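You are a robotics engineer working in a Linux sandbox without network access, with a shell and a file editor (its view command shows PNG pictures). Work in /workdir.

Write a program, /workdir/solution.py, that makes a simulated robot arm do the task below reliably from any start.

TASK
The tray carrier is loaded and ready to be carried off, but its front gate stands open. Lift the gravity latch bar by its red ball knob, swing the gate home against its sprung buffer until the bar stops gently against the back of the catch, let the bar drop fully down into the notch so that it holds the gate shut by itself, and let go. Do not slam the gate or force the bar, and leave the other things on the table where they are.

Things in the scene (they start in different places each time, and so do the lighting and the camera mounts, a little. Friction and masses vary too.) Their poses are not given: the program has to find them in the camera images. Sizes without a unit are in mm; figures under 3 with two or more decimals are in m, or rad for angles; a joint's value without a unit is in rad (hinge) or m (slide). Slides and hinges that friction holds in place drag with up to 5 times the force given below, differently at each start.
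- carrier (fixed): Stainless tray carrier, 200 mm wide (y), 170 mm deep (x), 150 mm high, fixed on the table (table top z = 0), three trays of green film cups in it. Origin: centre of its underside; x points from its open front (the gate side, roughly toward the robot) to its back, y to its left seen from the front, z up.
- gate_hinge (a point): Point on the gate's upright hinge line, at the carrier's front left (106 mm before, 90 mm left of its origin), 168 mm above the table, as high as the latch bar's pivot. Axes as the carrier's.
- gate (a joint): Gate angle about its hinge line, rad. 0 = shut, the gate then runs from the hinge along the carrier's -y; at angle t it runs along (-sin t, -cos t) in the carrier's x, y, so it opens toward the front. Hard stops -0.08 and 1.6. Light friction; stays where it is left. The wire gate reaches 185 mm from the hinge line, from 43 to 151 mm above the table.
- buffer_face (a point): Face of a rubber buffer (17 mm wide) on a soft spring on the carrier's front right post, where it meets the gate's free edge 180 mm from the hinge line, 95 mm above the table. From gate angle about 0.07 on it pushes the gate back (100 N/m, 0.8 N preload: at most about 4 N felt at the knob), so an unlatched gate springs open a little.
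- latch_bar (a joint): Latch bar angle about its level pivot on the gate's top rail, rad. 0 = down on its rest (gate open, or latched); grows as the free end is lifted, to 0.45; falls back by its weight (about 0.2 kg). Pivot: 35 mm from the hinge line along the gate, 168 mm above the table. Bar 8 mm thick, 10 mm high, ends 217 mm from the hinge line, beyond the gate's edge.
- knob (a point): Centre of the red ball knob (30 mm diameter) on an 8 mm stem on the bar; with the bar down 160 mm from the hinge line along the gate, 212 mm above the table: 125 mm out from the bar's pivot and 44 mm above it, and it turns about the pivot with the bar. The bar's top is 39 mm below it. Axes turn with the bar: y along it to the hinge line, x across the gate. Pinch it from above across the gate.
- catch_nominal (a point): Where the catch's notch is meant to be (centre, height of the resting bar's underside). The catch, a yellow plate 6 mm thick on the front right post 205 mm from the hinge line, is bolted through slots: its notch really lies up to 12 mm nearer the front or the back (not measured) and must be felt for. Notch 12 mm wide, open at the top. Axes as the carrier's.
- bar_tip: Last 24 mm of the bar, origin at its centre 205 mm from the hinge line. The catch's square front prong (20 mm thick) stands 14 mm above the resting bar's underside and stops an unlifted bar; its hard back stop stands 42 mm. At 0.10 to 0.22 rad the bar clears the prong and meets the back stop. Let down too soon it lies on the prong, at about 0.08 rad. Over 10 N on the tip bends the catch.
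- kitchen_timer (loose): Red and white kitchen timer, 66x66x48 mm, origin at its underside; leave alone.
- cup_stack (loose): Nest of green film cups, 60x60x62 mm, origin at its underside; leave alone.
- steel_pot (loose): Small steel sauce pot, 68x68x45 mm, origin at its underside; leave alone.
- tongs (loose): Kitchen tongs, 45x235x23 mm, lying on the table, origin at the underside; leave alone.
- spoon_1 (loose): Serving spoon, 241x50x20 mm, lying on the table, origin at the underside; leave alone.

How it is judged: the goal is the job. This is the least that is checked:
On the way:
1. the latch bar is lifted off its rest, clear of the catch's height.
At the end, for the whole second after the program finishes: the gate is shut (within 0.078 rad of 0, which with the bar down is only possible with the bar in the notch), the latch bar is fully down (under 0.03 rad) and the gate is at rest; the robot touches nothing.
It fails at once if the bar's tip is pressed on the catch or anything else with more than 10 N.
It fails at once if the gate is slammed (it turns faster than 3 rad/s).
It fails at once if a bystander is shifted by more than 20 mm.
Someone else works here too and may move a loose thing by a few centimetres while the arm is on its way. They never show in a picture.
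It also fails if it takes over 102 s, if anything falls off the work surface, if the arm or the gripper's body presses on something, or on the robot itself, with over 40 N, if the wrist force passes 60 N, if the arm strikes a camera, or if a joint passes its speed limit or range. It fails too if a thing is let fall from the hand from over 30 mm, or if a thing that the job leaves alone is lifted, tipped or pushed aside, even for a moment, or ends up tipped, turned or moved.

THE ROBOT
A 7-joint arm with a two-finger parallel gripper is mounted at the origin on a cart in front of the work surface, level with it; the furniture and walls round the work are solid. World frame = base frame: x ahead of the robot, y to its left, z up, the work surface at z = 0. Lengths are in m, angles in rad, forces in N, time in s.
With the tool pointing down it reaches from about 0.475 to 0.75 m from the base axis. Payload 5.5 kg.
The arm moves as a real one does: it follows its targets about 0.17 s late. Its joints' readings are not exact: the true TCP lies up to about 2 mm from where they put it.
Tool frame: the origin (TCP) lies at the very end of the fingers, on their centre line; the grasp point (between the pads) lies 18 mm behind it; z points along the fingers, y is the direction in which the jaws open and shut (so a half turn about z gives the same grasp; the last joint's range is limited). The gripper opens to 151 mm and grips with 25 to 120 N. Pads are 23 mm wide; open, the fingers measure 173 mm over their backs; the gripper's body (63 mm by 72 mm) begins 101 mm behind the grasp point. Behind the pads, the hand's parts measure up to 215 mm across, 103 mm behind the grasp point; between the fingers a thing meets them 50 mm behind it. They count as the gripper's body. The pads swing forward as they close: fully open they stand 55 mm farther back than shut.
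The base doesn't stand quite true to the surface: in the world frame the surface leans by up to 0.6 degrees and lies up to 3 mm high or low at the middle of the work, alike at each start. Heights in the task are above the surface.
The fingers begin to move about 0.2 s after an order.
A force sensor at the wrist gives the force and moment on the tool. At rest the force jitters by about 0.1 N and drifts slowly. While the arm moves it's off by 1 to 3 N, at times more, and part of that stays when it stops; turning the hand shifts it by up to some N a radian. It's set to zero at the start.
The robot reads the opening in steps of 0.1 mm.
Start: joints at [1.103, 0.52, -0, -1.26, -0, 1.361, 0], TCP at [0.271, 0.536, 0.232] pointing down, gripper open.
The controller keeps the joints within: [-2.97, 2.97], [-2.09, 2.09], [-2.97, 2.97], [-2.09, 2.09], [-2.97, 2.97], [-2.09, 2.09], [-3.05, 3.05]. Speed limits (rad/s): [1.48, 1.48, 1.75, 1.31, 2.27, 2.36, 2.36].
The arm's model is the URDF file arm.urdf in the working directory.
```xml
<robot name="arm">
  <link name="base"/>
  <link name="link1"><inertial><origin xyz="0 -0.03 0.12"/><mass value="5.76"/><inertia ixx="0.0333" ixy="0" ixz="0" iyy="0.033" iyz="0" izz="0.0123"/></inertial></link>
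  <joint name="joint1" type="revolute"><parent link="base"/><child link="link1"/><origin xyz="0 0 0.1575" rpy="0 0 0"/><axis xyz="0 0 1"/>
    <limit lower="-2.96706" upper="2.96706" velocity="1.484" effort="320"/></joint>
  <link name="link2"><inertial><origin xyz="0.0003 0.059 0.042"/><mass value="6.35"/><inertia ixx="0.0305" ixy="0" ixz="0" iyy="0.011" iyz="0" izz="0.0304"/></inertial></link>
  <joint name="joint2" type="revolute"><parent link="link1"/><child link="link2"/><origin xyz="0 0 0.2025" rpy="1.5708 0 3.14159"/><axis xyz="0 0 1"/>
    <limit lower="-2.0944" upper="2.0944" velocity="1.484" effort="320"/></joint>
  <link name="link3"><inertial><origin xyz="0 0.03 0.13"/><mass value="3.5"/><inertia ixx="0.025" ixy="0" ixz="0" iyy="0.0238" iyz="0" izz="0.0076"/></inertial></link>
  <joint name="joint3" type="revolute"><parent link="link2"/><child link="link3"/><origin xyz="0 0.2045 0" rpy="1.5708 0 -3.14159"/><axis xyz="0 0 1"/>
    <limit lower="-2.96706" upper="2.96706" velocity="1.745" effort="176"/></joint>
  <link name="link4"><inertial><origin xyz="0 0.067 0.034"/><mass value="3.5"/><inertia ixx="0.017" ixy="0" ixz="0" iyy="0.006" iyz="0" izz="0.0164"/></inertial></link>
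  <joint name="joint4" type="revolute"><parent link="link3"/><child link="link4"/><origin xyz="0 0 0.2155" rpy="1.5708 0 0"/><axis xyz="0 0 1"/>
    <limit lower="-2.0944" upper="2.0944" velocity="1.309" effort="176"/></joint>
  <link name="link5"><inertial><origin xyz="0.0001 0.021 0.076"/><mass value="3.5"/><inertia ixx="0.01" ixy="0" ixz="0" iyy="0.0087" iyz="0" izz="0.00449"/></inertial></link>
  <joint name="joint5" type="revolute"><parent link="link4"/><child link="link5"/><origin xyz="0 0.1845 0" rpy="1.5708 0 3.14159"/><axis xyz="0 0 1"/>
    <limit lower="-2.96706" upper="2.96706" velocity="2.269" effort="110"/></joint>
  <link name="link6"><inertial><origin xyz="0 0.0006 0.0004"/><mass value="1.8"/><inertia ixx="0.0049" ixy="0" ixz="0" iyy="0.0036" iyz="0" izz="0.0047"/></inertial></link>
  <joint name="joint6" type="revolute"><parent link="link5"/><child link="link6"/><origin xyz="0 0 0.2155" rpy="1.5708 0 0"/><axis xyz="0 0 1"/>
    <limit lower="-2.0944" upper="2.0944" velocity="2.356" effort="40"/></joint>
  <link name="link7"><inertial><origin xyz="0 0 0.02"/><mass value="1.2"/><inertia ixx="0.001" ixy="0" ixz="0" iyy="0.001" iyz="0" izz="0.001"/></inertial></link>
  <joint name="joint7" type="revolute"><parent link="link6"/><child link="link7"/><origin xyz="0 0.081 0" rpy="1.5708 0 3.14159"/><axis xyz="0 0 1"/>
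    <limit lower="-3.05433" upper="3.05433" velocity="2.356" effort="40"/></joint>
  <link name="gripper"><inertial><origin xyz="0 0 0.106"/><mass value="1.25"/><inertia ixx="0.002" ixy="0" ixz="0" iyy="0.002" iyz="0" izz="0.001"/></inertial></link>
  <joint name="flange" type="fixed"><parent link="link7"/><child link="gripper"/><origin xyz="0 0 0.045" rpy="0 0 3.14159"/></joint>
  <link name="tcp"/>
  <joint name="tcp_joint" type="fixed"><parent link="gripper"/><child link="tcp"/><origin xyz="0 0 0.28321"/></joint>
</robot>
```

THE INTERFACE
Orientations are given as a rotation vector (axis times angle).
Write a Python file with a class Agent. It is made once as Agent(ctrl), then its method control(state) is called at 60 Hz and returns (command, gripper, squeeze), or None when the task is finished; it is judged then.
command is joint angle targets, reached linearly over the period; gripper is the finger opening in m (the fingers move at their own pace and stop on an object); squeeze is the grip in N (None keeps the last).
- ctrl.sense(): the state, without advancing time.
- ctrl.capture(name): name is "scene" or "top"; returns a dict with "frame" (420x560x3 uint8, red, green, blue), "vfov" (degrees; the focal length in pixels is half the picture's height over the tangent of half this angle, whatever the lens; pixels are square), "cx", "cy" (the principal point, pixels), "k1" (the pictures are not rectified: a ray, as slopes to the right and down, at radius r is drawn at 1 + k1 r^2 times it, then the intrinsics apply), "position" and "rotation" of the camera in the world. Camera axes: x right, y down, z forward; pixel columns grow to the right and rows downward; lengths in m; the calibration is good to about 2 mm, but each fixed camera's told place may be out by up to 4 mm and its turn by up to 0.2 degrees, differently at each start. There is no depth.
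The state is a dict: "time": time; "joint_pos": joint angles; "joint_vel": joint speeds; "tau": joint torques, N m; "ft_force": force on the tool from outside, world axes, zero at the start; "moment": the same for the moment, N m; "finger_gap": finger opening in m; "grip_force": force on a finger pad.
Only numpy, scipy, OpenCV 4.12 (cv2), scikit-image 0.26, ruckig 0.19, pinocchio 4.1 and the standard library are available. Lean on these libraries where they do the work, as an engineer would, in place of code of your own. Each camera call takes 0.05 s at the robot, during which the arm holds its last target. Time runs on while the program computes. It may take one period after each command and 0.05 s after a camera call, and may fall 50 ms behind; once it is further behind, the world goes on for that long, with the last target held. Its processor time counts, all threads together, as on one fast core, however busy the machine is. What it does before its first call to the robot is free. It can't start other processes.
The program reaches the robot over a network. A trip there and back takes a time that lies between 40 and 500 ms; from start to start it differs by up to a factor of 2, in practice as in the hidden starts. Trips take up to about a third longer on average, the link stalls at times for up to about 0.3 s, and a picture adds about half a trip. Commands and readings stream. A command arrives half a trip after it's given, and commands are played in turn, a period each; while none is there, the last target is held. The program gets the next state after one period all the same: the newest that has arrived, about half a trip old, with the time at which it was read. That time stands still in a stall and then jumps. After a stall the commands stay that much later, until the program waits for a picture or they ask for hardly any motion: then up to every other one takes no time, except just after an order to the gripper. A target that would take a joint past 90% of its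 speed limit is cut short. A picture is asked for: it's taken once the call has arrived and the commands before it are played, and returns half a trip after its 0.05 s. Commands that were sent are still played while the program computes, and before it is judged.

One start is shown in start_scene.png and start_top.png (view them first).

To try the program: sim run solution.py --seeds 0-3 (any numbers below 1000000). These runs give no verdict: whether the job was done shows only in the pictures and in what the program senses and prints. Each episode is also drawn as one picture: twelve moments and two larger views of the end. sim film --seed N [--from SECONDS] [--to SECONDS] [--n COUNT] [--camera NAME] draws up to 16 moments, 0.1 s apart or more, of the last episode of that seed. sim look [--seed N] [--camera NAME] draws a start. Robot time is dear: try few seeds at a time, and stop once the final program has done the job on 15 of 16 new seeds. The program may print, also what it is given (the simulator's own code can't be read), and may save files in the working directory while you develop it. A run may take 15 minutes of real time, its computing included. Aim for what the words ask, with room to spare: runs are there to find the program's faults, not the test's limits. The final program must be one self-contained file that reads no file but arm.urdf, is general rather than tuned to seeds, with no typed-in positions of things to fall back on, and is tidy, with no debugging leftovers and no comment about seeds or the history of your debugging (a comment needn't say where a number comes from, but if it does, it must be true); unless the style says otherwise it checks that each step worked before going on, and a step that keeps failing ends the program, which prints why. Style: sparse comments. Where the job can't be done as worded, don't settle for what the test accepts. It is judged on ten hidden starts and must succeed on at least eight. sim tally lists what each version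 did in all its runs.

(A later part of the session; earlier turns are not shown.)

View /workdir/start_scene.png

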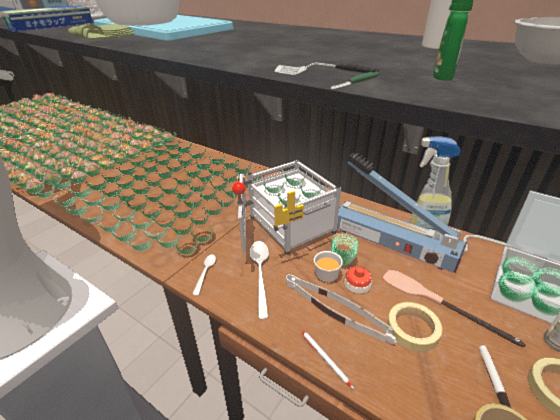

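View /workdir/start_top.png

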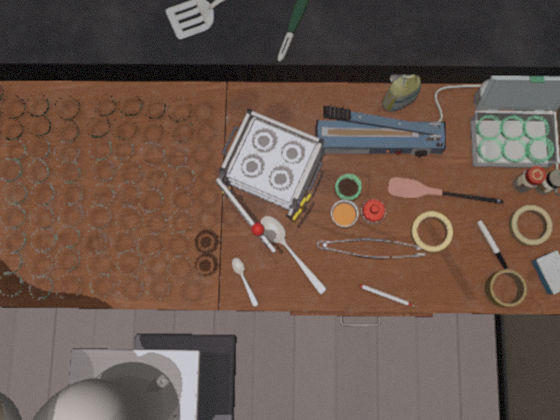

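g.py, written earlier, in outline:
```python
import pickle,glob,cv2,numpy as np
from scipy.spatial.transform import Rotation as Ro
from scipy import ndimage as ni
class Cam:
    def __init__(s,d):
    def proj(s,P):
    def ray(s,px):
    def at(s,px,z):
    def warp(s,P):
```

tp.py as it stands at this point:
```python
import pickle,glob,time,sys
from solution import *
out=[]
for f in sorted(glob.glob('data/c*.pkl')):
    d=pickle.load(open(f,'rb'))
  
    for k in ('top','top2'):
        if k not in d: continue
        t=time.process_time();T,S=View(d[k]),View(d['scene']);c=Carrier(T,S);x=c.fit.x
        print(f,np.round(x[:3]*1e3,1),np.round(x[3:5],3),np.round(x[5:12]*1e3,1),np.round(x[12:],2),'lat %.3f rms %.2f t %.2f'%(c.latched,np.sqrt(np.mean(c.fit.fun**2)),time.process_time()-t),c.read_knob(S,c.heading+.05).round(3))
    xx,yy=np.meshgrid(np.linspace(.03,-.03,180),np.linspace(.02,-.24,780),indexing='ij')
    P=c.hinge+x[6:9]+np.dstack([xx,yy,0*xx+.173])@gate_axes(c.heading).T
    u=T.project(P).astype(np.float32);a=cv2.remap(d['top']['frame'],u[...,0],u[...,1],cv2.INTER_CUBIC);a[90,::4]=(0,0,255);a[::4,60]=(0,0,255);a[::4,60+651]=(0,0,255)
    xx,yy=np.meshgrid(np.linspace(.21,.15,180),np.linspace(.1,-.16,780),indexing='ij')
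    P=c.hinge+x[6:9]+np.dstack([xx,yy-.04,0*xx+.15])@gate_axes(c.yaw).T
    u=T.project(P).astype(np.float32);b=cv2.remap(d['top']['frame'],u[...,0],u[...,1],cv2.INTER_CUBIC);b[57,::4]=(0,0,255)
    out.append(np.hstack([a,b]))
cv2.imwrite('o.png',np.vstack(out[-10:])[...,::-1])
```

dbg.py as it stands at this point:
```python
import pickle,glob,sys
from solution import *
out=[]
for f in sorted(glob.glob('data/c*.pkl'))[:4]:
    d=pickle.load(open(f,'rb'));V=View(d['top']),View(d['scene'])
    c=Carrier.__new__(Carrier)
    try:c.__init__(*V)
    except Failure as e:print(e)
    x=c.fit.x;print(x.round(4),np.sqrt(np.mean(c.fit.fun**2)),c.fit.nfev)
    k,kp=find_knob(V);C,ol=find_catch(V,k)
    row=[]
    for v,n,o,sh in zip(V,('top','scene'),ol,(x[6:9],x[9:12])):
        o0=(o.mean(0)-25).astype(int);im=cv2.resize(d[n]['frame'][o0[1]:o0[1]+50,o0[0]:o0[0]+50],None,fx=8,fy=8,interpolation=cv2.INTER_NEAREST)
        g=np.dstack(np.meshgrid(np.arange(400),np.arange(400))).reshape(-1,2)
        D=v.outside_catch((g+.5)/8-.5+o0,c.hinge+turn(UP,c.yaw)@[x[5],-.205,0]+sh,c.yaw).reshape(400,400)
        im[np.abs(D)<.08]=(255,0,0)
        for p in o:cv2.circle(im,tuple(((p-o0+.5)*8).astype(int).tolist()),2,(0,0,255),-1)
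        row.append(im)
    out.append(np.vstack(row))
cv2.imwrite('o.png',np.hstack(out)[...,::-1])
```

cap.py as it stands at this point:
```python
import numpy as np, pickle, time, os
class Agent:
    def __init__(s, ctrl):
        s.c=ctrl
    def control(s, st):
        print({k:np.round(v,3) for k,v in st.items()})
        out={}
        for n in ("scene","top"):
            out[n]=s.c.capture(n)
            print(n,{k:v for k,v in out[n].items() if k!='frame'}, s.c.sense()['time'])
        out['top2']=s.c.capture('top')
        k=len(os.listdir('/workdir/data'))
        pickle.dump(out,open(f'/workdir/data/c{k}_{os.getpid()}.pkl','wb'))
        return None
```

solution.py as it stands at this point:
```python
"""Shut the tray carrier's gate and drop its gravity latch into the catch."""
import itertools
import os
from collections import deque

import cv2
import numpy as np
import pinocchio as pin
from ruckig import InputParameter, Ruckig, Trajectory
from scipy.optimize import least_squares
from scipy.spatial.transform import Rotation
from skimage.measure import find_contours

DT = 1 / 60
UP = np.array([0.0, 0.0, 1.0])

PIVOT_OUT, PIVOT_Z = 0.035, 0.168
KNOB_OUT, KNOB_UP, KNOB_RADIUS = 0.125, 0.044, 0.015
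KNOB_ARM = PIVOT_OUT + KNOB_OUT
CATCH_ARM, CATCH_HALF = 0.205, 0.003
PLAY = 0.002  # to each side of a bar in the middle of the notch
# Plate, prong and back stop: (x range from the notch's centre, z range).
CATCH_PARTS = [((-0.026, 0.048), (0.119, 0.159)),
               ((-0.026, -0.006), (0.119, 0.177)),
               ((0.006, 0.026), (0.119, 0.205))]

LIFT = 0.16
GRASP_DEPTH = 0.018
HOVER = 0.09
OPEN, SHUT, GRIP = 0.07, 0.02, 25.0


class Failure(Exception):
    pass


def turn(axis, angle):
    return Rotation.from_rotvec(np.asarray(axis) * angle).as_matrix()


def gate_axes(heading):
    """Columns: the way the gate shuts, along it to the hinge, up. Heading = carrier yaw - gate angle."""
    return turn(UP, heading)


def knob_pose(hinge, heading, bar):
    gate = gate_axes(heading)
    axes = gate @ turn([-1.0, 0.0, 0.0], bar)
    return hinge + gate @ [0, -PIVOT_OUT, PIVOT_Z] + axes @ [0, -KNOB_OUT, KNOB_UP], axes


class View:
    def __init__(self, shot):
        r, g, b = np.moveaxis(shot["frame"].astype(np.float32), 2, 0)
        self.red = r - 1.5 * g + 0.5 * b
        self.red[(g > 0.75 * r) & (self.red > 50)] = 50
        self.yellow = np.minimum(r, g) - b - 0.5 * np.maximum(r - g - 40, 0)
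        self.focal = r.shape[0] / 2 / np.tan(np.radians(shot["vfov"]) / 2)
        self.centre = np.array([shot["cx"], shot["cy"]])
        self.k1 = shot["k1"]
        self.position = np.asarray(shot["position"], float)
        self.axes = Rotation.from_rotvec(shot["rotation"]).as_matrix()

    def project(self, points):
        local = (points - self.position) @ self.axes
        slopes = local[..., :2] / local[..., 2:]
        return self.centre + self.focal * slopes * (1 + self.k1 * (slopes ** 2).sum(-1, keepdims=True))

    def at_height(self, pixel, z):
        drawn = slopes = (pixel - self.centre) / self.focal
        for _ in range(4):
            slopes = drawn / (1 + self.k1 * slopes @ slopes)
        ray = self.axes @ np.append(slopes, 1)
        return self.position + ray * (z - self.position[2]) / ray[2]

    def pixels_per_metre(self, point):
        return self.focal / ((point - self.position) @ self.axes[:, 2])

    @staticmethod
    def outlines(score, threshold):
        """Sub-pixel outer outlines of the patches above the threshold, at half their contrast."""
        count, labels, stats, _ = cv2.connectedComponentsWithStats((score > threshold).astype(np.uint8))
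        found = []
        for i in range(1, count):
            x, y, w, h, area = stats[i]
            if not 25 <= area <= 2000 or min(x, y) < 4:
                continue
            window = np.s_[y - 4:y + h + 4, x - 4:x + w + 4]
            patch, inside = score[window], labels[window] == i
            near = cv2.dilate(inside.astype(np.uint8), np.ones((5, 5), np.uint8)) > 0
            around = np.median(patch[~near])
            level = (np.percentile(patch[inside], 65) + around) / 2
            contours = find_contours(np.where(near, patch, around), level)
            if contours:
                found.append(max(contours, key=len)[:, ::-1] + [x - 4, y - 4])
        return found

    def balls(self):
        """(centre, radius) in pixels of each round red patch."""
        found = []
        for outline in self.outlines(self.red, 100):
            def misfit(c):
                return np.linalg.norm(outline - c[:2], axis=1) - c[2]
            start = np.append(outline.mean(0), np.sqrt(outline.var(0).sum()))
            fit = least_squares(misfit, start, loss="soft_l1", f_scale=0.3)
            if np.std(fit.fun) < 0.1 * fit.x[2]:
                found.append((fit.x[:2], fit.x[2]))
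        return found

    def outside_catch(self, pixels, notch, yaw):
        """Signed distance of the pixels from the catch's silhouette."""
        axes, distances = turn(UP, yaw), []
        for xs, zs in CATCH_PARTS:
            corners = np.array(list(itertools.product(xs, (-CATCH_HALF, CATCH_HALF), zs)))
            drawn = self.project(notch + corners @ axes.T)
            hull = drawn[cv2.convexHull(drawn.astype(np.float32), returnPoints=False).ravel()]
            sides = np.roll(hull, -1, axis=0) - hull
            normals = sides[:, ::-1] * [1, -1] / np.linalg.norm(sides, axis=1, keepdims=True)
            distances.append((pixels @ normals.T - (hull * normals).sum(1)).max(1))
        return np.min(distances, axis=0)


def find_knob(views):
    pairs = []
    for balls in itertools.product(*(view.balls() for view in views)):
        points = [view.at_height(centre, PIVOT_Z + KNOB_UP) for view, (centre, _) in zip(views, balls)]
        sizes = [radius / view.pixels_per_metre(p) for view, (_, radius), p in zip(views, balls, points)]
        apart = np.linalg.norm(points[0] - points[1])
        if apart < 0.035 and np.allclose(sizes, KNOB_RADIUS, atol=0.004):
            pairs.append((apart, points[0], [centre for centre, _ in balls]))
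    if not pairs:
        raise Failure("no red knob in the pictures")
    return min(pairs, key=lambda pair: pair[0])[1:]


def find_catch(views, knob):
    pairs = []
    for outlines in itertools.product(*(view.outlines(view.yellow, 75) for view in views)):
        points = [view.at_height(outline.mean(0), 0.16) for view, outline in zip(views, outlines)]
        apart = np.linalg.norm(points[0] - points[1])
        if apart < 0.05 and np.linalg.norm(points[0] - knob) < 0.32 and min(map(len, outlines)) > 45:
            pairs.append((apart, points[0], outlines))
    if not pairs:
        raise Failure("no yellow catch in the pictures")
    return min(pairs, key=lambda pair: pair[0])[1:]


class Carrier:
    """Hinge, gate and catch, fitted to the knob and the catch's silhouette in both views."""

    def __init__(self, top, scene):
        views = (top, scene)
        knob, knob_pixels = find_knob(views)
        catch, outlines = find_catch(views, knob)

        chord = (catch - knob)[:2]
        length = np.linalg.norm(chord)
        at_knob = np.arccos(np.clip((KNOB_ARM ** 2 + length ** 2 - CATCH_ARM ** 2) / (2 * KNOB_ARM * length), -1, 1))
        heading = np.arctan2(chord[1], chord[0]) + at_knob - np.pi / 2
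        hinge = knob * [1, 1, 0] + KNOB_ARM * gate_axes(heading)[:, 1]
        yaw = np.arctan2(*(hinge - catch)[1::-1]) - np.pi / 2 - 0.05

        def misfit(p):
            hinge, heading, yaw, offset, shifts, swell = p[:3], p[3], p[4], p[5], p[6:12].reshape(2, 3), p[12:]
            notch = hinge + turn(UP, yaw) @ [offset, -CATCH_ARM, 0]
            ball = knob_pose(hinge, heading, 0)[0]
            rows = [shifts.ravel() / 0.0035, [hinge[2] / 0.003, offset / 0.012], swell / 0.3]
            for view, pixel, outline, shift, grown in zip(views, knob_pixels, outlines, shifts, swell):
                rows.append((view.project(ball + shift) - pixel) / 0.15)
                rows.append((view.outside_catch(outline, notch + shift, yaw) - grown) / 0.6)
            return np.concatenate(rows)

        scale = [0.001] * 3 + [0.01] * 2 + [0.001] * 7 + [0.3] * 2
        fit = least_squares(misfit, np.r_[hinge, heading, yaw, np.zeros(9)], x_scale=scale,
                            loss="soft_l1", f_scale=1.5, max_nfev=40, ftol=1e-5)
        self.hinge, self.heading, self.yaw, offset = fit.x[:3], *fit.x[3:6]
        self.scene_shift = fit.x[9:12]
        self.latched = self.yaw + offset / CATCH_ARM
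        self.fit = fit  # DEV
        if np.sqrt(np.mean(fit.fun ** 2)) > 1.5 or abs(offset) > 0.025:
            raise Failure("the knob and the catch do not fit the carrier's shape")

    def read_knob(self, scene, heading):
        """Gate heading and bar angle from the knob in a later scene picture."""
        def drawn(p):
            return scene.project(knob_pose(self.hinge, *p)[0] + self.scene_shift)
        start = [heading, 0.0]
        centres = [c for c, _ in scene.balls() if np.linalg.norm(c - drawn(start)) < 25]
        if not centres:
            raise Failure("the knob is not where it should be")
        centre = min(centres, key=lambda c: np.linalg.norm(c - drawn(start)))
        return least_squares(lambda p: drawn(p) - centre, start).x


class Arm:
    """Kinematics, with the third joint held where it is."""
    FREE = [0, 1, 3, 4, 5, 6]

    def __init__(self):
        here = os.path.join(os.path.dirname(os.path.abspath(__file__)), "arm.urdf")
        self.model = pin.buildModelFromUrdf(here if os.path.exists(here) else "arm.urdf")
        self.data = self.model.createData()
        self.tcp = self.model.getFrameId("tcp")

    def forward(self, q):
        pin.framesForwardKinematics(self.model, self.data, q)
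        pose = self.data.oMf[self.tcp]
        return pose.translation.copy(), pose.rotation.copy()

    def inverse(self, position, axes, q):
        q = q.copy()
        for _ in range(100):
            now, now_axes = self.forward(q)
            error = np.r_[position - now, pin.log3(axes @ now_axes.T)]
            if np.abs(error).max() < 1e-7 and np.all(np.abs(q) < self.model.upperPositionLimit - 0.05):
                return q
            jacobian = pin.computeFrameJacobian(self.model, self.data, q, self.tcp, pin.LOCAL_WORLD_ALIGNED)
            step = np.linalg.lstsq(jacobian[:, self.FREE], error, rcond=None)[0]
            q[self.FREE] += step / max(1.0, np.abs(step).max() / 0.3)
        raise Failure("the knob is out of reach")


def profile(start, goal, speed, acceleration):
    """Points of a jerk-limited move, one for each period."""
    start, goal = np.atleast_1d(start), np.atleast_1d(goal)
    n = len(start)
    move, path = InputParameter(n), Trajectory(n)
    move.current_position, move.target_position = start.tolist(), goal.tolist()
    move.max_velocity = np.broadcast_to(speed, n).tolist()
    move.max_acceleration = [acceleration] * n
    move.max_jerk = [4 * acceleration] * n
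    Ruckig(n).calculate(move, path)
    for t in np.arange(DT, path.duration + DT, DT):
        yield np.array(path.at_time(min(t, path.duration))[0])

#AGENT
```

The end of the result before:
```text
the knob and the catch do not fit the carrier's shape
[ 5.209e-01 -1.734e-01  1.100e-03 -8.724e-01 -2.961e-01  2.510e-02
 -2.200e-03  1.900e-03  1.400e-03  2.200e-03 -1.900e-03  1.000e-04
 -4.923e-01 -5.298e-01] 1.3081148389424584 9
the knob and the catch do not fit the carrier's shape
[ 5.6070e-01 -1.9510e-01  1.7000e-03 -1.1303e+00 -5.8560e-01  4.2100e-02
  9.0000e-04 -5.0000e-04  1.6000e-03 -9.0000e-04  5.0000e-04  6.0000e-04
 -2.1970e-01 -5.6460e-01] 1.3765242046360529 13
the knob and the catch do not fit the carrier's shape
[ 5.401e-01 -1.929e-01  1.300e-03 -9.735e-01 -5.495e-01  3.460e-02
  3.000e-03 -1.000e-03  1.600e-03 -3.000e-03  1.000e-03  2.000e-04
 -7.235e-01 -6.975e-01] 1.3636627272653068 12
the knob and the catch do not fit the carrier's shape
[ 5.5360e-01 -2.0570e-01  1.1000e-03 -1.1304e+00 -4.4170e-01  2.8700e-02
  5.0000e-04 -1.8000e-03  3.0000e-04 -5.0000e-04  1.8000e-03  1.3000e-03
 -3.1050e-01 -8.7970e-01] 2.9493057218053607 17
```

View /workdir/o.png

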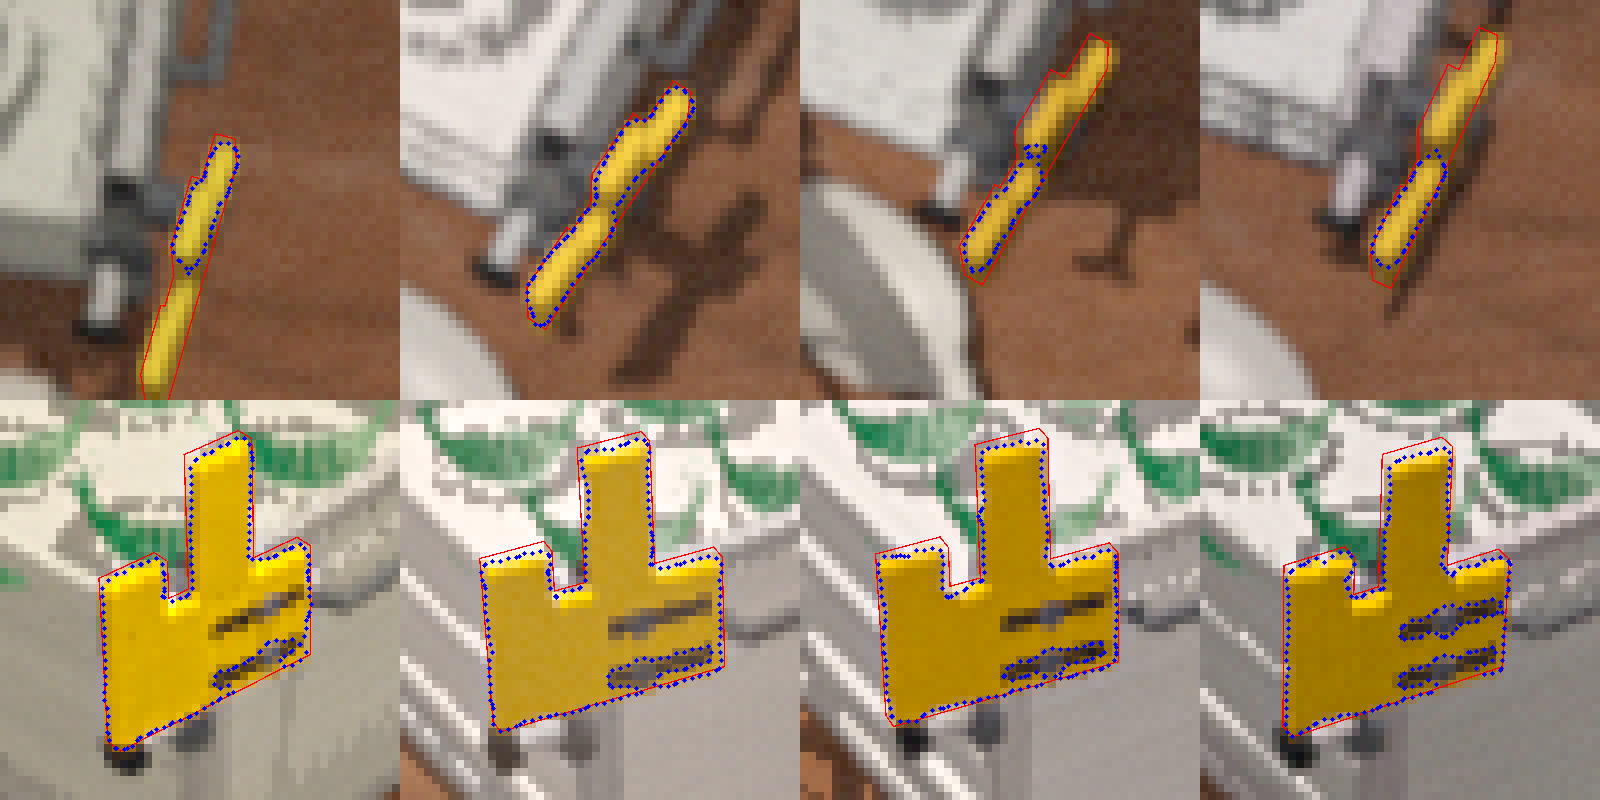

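```bash
cd /workdir; cat > g3.py <<'E'
from g import *
from scipy.optimize import minimize
out=[]
init=[(0.519,-0.175,-.15),(0.561,-.195,-.43),(.543,-.194,-.41),(.554,-.207,-.31)]
for f,i in zip(sorted(glob.glob('data/c*.pkl')),init):
    d=pickle.load(open(f,'rb'));T=Cam(d['top']);T.im=(T.im+Cam(d['top2']).im)/2
    def W(p,x,y,z):
        c,s=np.cos(p[2]),np.sin(p[2]);return np.dstack([p[0]+c*x-s*y,p[1]+s*x+c*y,0*x+z])
    p=np.array(i)
    for it in range(4):
        # back and left edges
        o=np.linspace(-.008,.008,161)
        s,n=np.meshgrid(np.linspace(-.165,-.015,40),o,indexing='ij');B=T.warp(W(p,.191+n,s,.151))[...,2];e1=o[np.argmin(ni.gaussian_filter1d(B,8,order=1,mode='nearest'),1)];a1=np.polyfit(s[:,0],e1,1)
        s,n=np.meshgrid(np.linspace(.04,.17,40),o,indexing='ij');B=T.warp(W(p,s,.01+n,.151))[...,2];e2=o[np.argmin(ni.gaussian_filter1d(B,8,order=1,mode='nearest'),1)];a2=np.polyfit(s[:,0],e2,1)
        c,s=np.cos(p[2]),np.sin(p[2]);p+=[c*a1[1]-s*a2[1],s*a1[1]+c*a2[1],(a2[0]-a1[0])/2]
    print(p,a1,a2)
    x,y=np.meshgrid(np.linspace(.2,-.1,900),np.linspace(.05,-.25,900),indexing='ij')
    im=np.clip(T.warp(W(p,x,y,.17)),0,255).astype(np.uint8);im[600,::3]=(0,0,255);im[::3,150]=(0,0,255);im[::3,765]=(0,0,255);out.append(im)
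cv2.imwrite('o.png',np.vstack([np.hstack(out[:2]),np.hstack(out[2:])])[...,::-1])
E
python3 g3.py
```

View /workdir/o.png

```text
[ 0.51521689 -0.17454244 -0.16768574] [-3.83658537e-03  7.20731707e-06] [-3.73733583e-03 -1.25797373e-05]
[ 0.55973677 -0.2018865  -0.45050413] [-1.21951220e-03 -9.75609756e-06] [-1.39587242e-03 -3.43339587e-06]
[ 0.54245034 -0.20058644 -0.42465516] [-2.46341463e-04  3.29268293e-07] [ 5.90994371e-05 -3.37054409e-05]
[ 0.55122882 -0.2126242  -0.32995038] [ 7.56097561e-05 -2.06951220e-05] [1.74484053e-04 6.67917448e-06]
```

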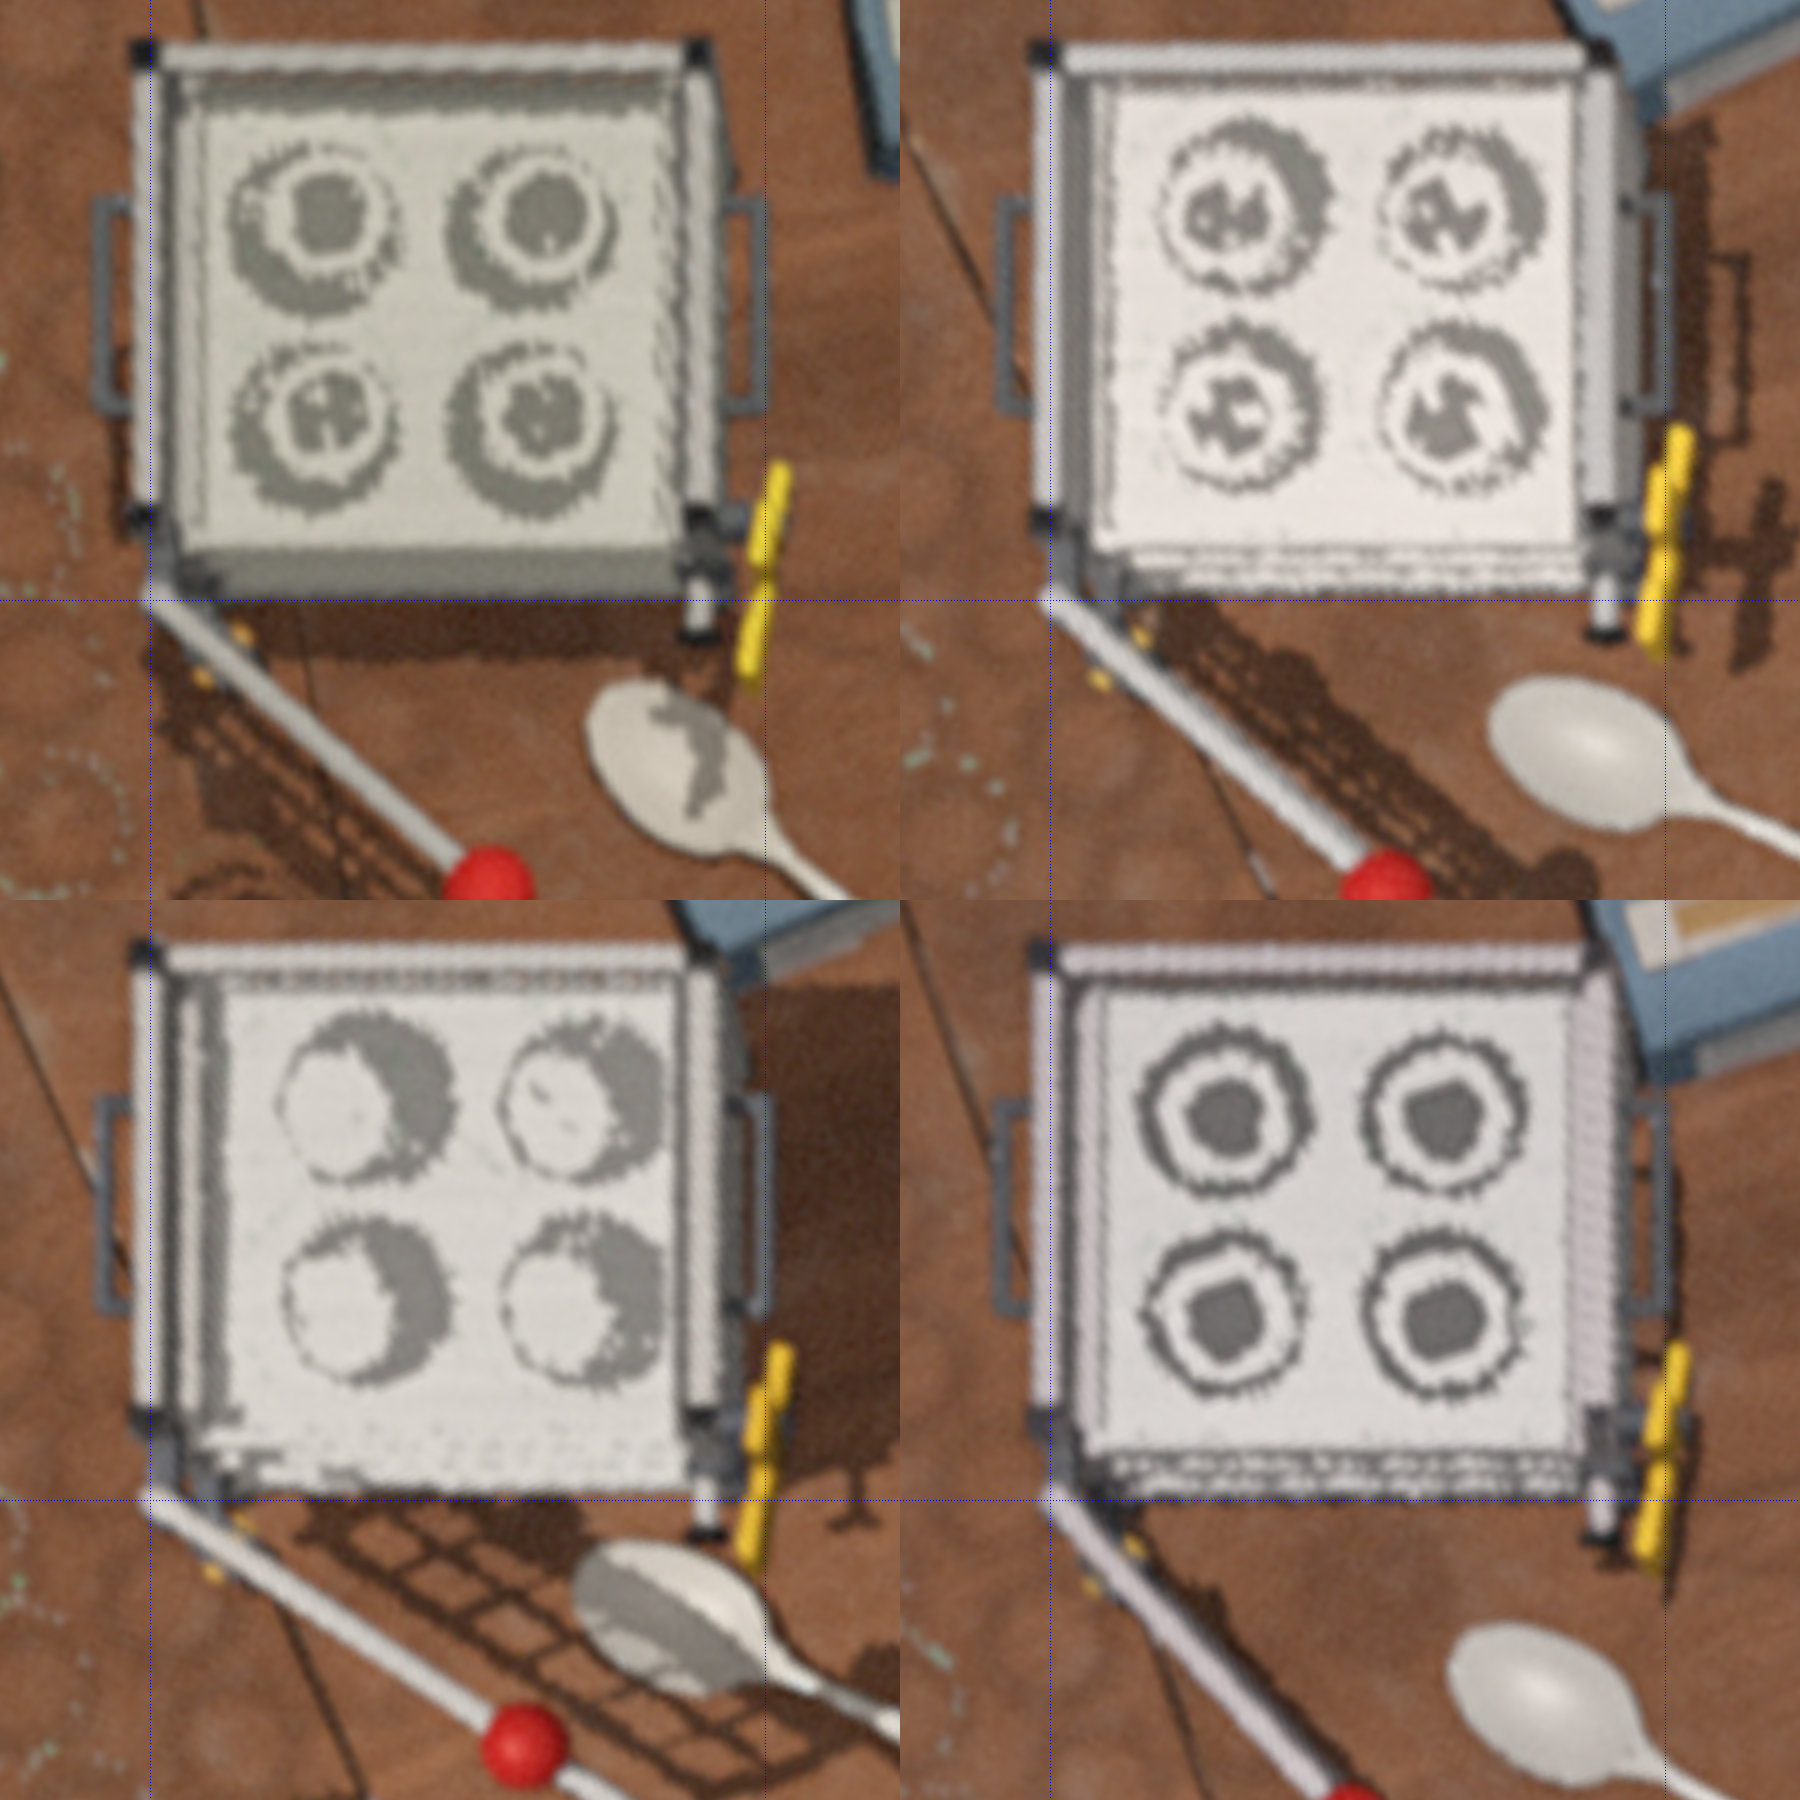

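```bash
cd /workdir; python3 - <<'E'
s=open('solution.py').read()
a=s.index('    @staticmethod\n    def outlines');b=s.index('    def balls')
s=s[:a]+'''    @staticmethod
    def outlines(score, threshold):
        """Sub-pixel outlines of the patches above the threshold, at half their contrast."""
        mask = score > threshold
        count, labels, stats, _ = cv2.connectedComponentsWithStats(
            cv2.dilate(mask.astype(np.uint8), np.ones((5, 5), np.uint8)))
        found = []
        for i in range(1, count):
            x, y, w, h, area = stats[i]
            if not 100 <= area <= 2500 or min(x, y) < 2:
                continue
            window = np.s_[y - 2:y + h + 2, x - 2:x + w + 2]
            patch, near = score[window], labels[window] == i
            around = np.median(patch[~near])
            level = (np.median(patch[near & mask[window]]) + around) / 2
            contours = [c for c in find_contours(np.where(near, patch, around), level) if len(c) > 20]
            if contours:
                found.append(np.vstack(contours)[:, ::-1] + [x - 2, y - 2])
        return found

'''+s[b:]
a=s.index("        yaw = np.arctan2(*(hinge");b=s.index('    def read_knob')
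s=s[:a]+'''        latched = np.arctan2(*(hinge - catch)[1::-1]) - np.pi / 2 - 0.05

        def misfit(p):
            hinge, (heading, latched, skew), shifts, swell = p[:3], p[3:6], p[6:12].reshape(2, 3), p[12:]
            notch = hinge - CATCH_ARM * gate_axes(latched)[:, 1]
            ball = knob_pose(hinge, heading, 0)[0]
            rows = [shifts.ravel() / 0.0035, [hinge[2] / 0.003], swell / 0.3]
            for view, pixel, outline, shift, grown in zip(views, knob_pixels, outlines, shifts, swell):
                rows.append((view.project(ball + shift) - pixel) / 0.15)
                off = view.outside_catch(outline, notch + shift, latched + skew) - grown
                rows.append(np.arctan(off / 0.6))  # saturates on the plate's dark slots
            return np.concatenate(rows)

        scale = [0.001] * 3 + [0.01] * 3 + [0.001] * 6 + [0.3] * 2
        fit = least_squares(misfit, np.r_[hinge, heading, latched, np.zeros(9)], x_scale=scale, max_nfev=60, ftol=1e-5)
        self.hinge, self.heading, self.latched = fit.x[:3], fit.x[3], fit.x[4]
        self.scene_shift = fit.x[9:12]
        self.fit = fit  # DEV
        if np.median(np.abs(fit.fun)) > 0.7:
            raise Failure("the knob and the catch do not fit the carrier's shape")

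'''+s[b:]
open('solution.py','w').write(s)
E
sed -i 's/c.hinge+turn(UP,c.yaw)@\[x\[5\],-.205,0\]+sh,c.yaw)/c.hinge+turn(UP,c.latched)@[0,-.205,0]+sh,c.latched+x[5])/; s/np.sqrt(np.mean(c.fit.fun\*\*2))/np.median(abs(c.fit.fun)),"H_top",(x[:3]+x[6:9]).round(4)/' dbg.py; python3 dbg.py
```

View /workdir/o.png

```text
[ 0.5209 -0.176   0.0014 -0.8836 -0.1849 -0.1277 -0.001   0.0033 -0.
  0.001  -0.0033  0.0019 -0.246  -0.4661] 0.3824288205372236 H_top [ 0.52   -0.1726  0.0014] 12
[ 0.5616 -0.2026  0.0028 -1.1697 -0.4119 -0.1803  0.0025  0.0013  0.0013
 -0.0025 -0.0013  0.0025 -0.0544 -0.4476] 0.3984427538296524 H_top [ 0.5642 -0.2013  0.0041] 9
[ 5.4320e-01 -1.9800e-01  1.4000e-03 -1.0105e+00 -4.0810e-01 -1.6740e-01
  3.2000e-03 -8.0000e-04  1.5000e-03 -3.2000e-03  8.0000e-04  4.0000e-04
 -3.5720e-01 -5.7150e-01] 0.39883905871504066 H_top [ 0.5464 -0.1988  0.0029] 8
[ 5.5500e-01 -2.0850e-01  1.4000e-03 -1.1501e+00 -3.1120e-01 -1.6680e-01
  4.0000e-04 -2.0000e-03  1.3000e-03 -4.0000e-04  2.0000e-03  6.0000e-04
 -2.3930e-01 -5.2380e-01] 0.40023051072663085 H_top [ 0.5554 -0.2105  0.0026] 9
```

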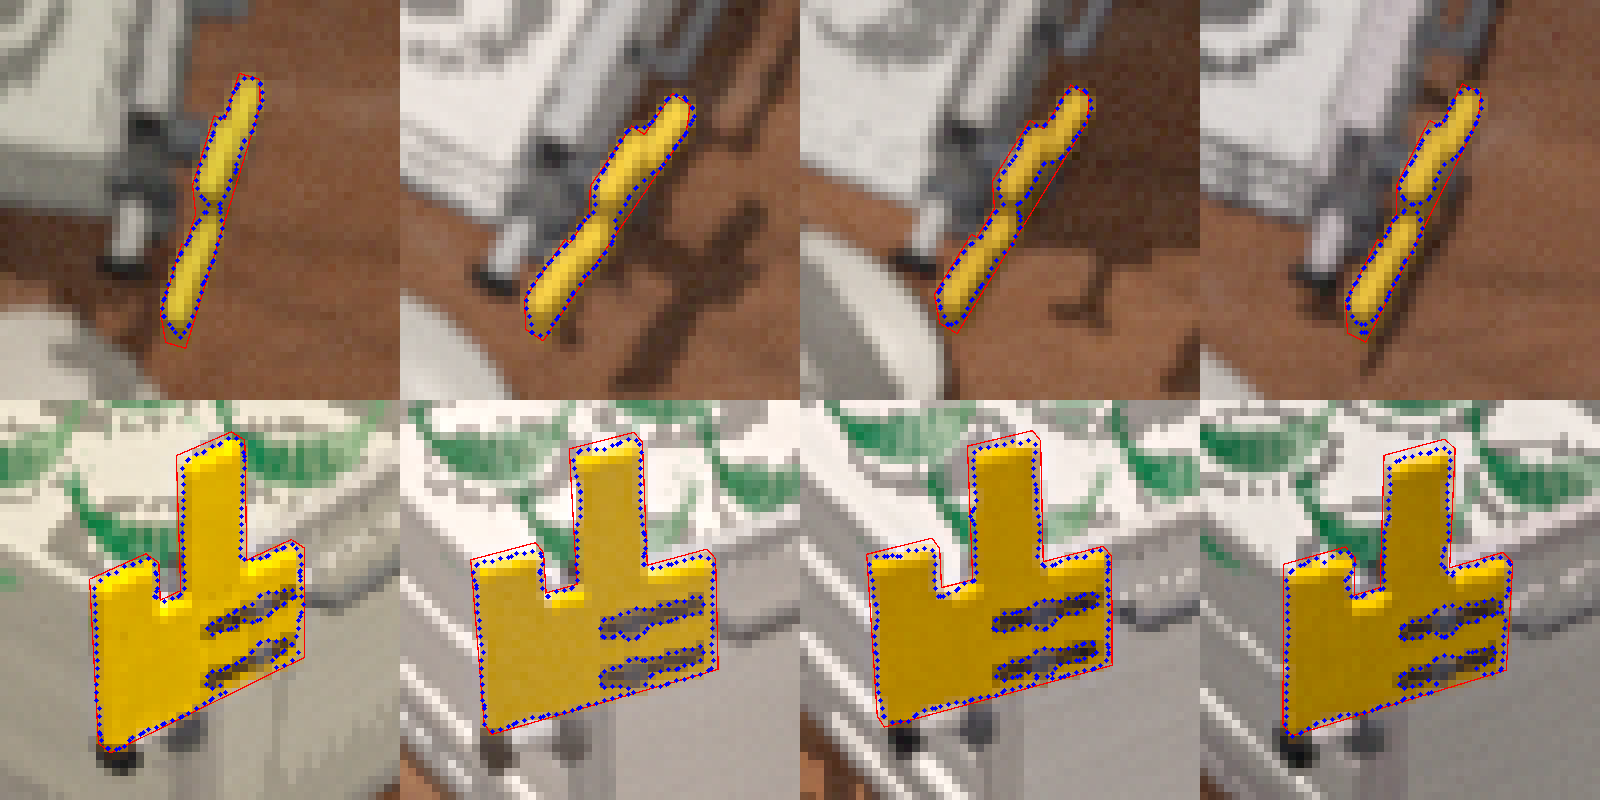

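```bash
cd /workdir; sed -i 's/c\.yaw/c.latched/' tp.py; python3 tp.py
python3 - <<'E'
s=open('solution.py').read()
s=s[:s.index('#AGENT')]+'''
class Agent:
    def __init__(self, ctrl):
        self.ctrl = ctrl
        self.arm = Arm()
        self.state = self.target = None
        self.opening = OPEN
        self.forces = deque(maxlen=600)
        self.zero = np.zeros(3)
        self.hinge, self.heading, self.bar, self.grasp = None, 0.0, 0.0, None
        self.steps = self.run()
        self.log, self.shots, self.phase = [], {}, 0  # DEV

    def control(self, state):
        if self.target is None:
            self.target = np.array(state["joint_pos"], float)
        if self.state is None or state["time"] > self.state["time"]:
            self.forces.append(np.array(state["ft_force"]))
        self.state = state
        self.log.append((self.phase, dict(state), self.target.copy(), None if self.hinge is None else self.hinge.copy(), self.heading, self.bar, self.opening))  # DEV
        try:
            next(self.steps)
        except StopIteration:
            import pickle; pickle.dump(dict(self.shots, log=self.log), open("/workdir/data/r%.4f.pkl" % self.shots["top"]["position"][2], "wb")); print("r%.4f" % self.shots["top"]["position"][2])  # DEV
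            return None
        return self.target.copy(), self.opening, GRIP

    def look(self, name):
        shot = self.ctrl.capture(name)
        self.shots[name if name not in self.shots else name + str(len(self.shots))] = shot  # DEV
        return View(shot)

    def force(self, count=4):
        """Mean of the latest readings, in the gate's axes."""
        latest = itertools.islice(reversed(self.forces), count)
        return (np.mean(list(latest), axis=0) - self.zero) @ gate_axes(self.heading)

    def wait(self, seconds):
        for _ in range(round(seconds / DT)):
            yield

    def hand(self, above=0.0):
        knob, axes = knob_pose(self.hinge, self.heading, self.bar)
        return knob + above * UP - GRASP_DEPTH * axes[:, 2], axes @ self.grasp

    def follow(self, above=0.0):
        self.target = self.arm.inverse(*self.hand(above), self.target)

    def comply(self):
        pull = self.force()[1]
        excess = pull - np.clip(pull, -0.7, 0.7)
        self.hinge = self.hinge + gate_axes(self.heading)[:, 1] * np.clip(0.00008 * excess, -0.001, 0.001) * DT
        self.follow()

    def hold(self, seconds):
        for _ in range(round(seconds / DT)):
            self.comply()
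            yield

    def run(self):
        carrier = Carrier(self.look("top"), self.look("scene"))
        self.hinge, self.heading = carrier.hinge, carrier.heading
        print(carrier.fit.x.round(4))
        options = []
        for side in (1, -1):
            self.grasp = np.array([[0, side, 0], [side, 0, 0], [0, 0, -1.0]])
            seed = self.target.copy()
            seed[0] = np.arctan2(self.hinge[1], self.hinge[0])
            try:
                options.append((self.arm.inverse(*self.hand(HOVER), seed), self.grasp))
            except Failure:
                pass
        goal, self.grasp = min(options, key=lambda o: abs(o[0][6]))
        print(goal)
        self.phase = 1  # DEV
        start = self.arm.forward(self.target)
        for (up,) in profile(0.0, 0.09, 0.15, 0.5):
            self.target = self.arm.inverse(start[0] + up * UP, start[1], self.target)
            yield
        for self.target in profile(self.target, goal, 0.6, 1.0):
            yield
        self.phase = 2  # DEV
        for (above,) in profile(HOVER, 0.0, 0.06, 0.2):
            self.follow(above)
            yield
        yield from self.wait(1.0)
        self.zero = np.mean(list(self.forces)[-15:], axis=0)
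        self.look("scene")
        self.phase = 3  # DEV
        for (self.opening,) in profile(OPEN, SHUT, 0.03, 0.2):
            yield
        yield from self.hold(1.5)
        print("gap", self.state["finger_gap"], self.force(15))
        self.look("scene")
        self.phase = 4  # DEV
        for (self.bar,) in profile(0.0, LIFT, 0.08, 0.2):
            self.comply()
            yield
        yield from self.hold(1.0)
        self.look("scene")
        self.phase = 5  # DEV
        for (self.heading,) in profile(self.heading, carrier.latched - 0.04, 0.08, 0.1):
            self.comply()
            yield
        yield from self.hold(1.5)
        self.look("scene")
        self.phase = 6  # DEV
        past = deque(maxlen=180)
        while self.heading < carrier.latched + 0.06:
            past.append(self.force()[0])
            if past[-1] < np.median(past) - 2.5:
                break
            self.heading += 0.0007 / KNOB_ARM * DT
            self.comply()
            yield
        print("touch", (self.heading - carrier.latched) * KNOB_ARM, self.force())
        self.phase = 7  # DEV
        yield from self.wait(0.7)
        self.phase = 8  # DEV
        for (self.heading,) in profile(self.heading, self.heading - 0.0023 / KNOB_ARM, 0.01, 0.1):
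            self.comply()
            yield
        yield from self.hold(1.0)
        self.look("scene")
        self.phase = 9  # DEV
        base = self.force(15)[2]
        while self.bar > 0 and self.force()[2] < base + 3.5:
            self.bar -= 0.012 * DT
            self.comply()
            yield
        print("down", self.bar, self.force())
        yield from self.hold(1.0)
        self.phase = 10  # DEV
        for (self.opening,) in profile(SHUT, 0.06, 0.02, 0.2):
            yield
        yield from self.wait(0.7)
        self.phase = 11  # DEV
        for (above,) in profile(0.0, HOVER, 0.08, 0.2):
            self.follow(above)
            yield
        yield from self.wait(0.7)
        print(carrier.read_knob(self.look("scene"), carrier.latched) - [carrier.latched, 0])
'''
open('solution.py','w').write(s)
E
```

View /workdir/o.png

```text
data/c0_918.pkl [ 520.9 -176.     1.4] [-0.884 -0.185] [-127.7   -1.     3.3   -0.     1.    -3.3    1.9] [-0.25 -0.47] lat -0.185 rms 0.71 t 0.09 [-0.883  0.004]
data/c0_918.pkl [ 521.  -176.     1.4] [-0.884 -0.185] [-1.264e+02 -1.000e+00  3.300e+00 -1.000e-01  1.000e+00 -3.300e+00
  2.000e+00] [-0.22 -0.46] lat -0.185 rms 0.71 t 0.08 [-0.884  0.004]
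data/c1_914.pkl [ 561.6 -202.6    2.8] [-1.17  -0.412] [-180.3    2.5    1.3    1.3   -2.5   -1.3    2.5] [-0.05 -0.45] lat -0.412 rms 0.76 t 0.07 [-1.169  0.007]
data/c1_914.pkl [ 561.8 -202.5    2.8] [-1.17  -0.411] [-182.6    2.4    1.1    1.5   -2.4   -1.1    2.3] [-0.07 -0.44] lat -0.411 rms 0.76 t 0.07 [-1.169  0.008]
data/c2_915.pkl [ 543.2 -198.     1.4] [-1.01  -0.408] [-167.4    3.2   -0.8    1.5   -3.2    0.8    0.4] [-0.36 -0.57] lat -0.408 rms 0.75 t 0.06 [-1.009  0.005]
data/c2_915.pkl [ 543.3 -198.     1.4] [-1.011 -0.408] [-169.4    3.1   -0.9    1.7   -3.1    0.9    0.3] [-0.37 -0.57] lat -0.408 rms 0.76 t 0.06 [-1.01   0.005]
data/c3_916.pkl [ 555.  -208.5    1.4] [-1.15  -0.311] [-166.8    0.4   -2.     1.3   -0.4    2.     0.6] [-0.24 -0.52] lat -0.311 rms 0.73 t 0.07 [-1.15   0.004]
data/c3_916.pkl [ 555.1 -208.6    1.4] [-1.151 -0.312] [-164.7    0.5   -2.     1.1   -0.5    2.     0.7] [-0.25 -0.52] lat -0.312 rms 0.74 t 0.07 [-1.15   0.003]
```

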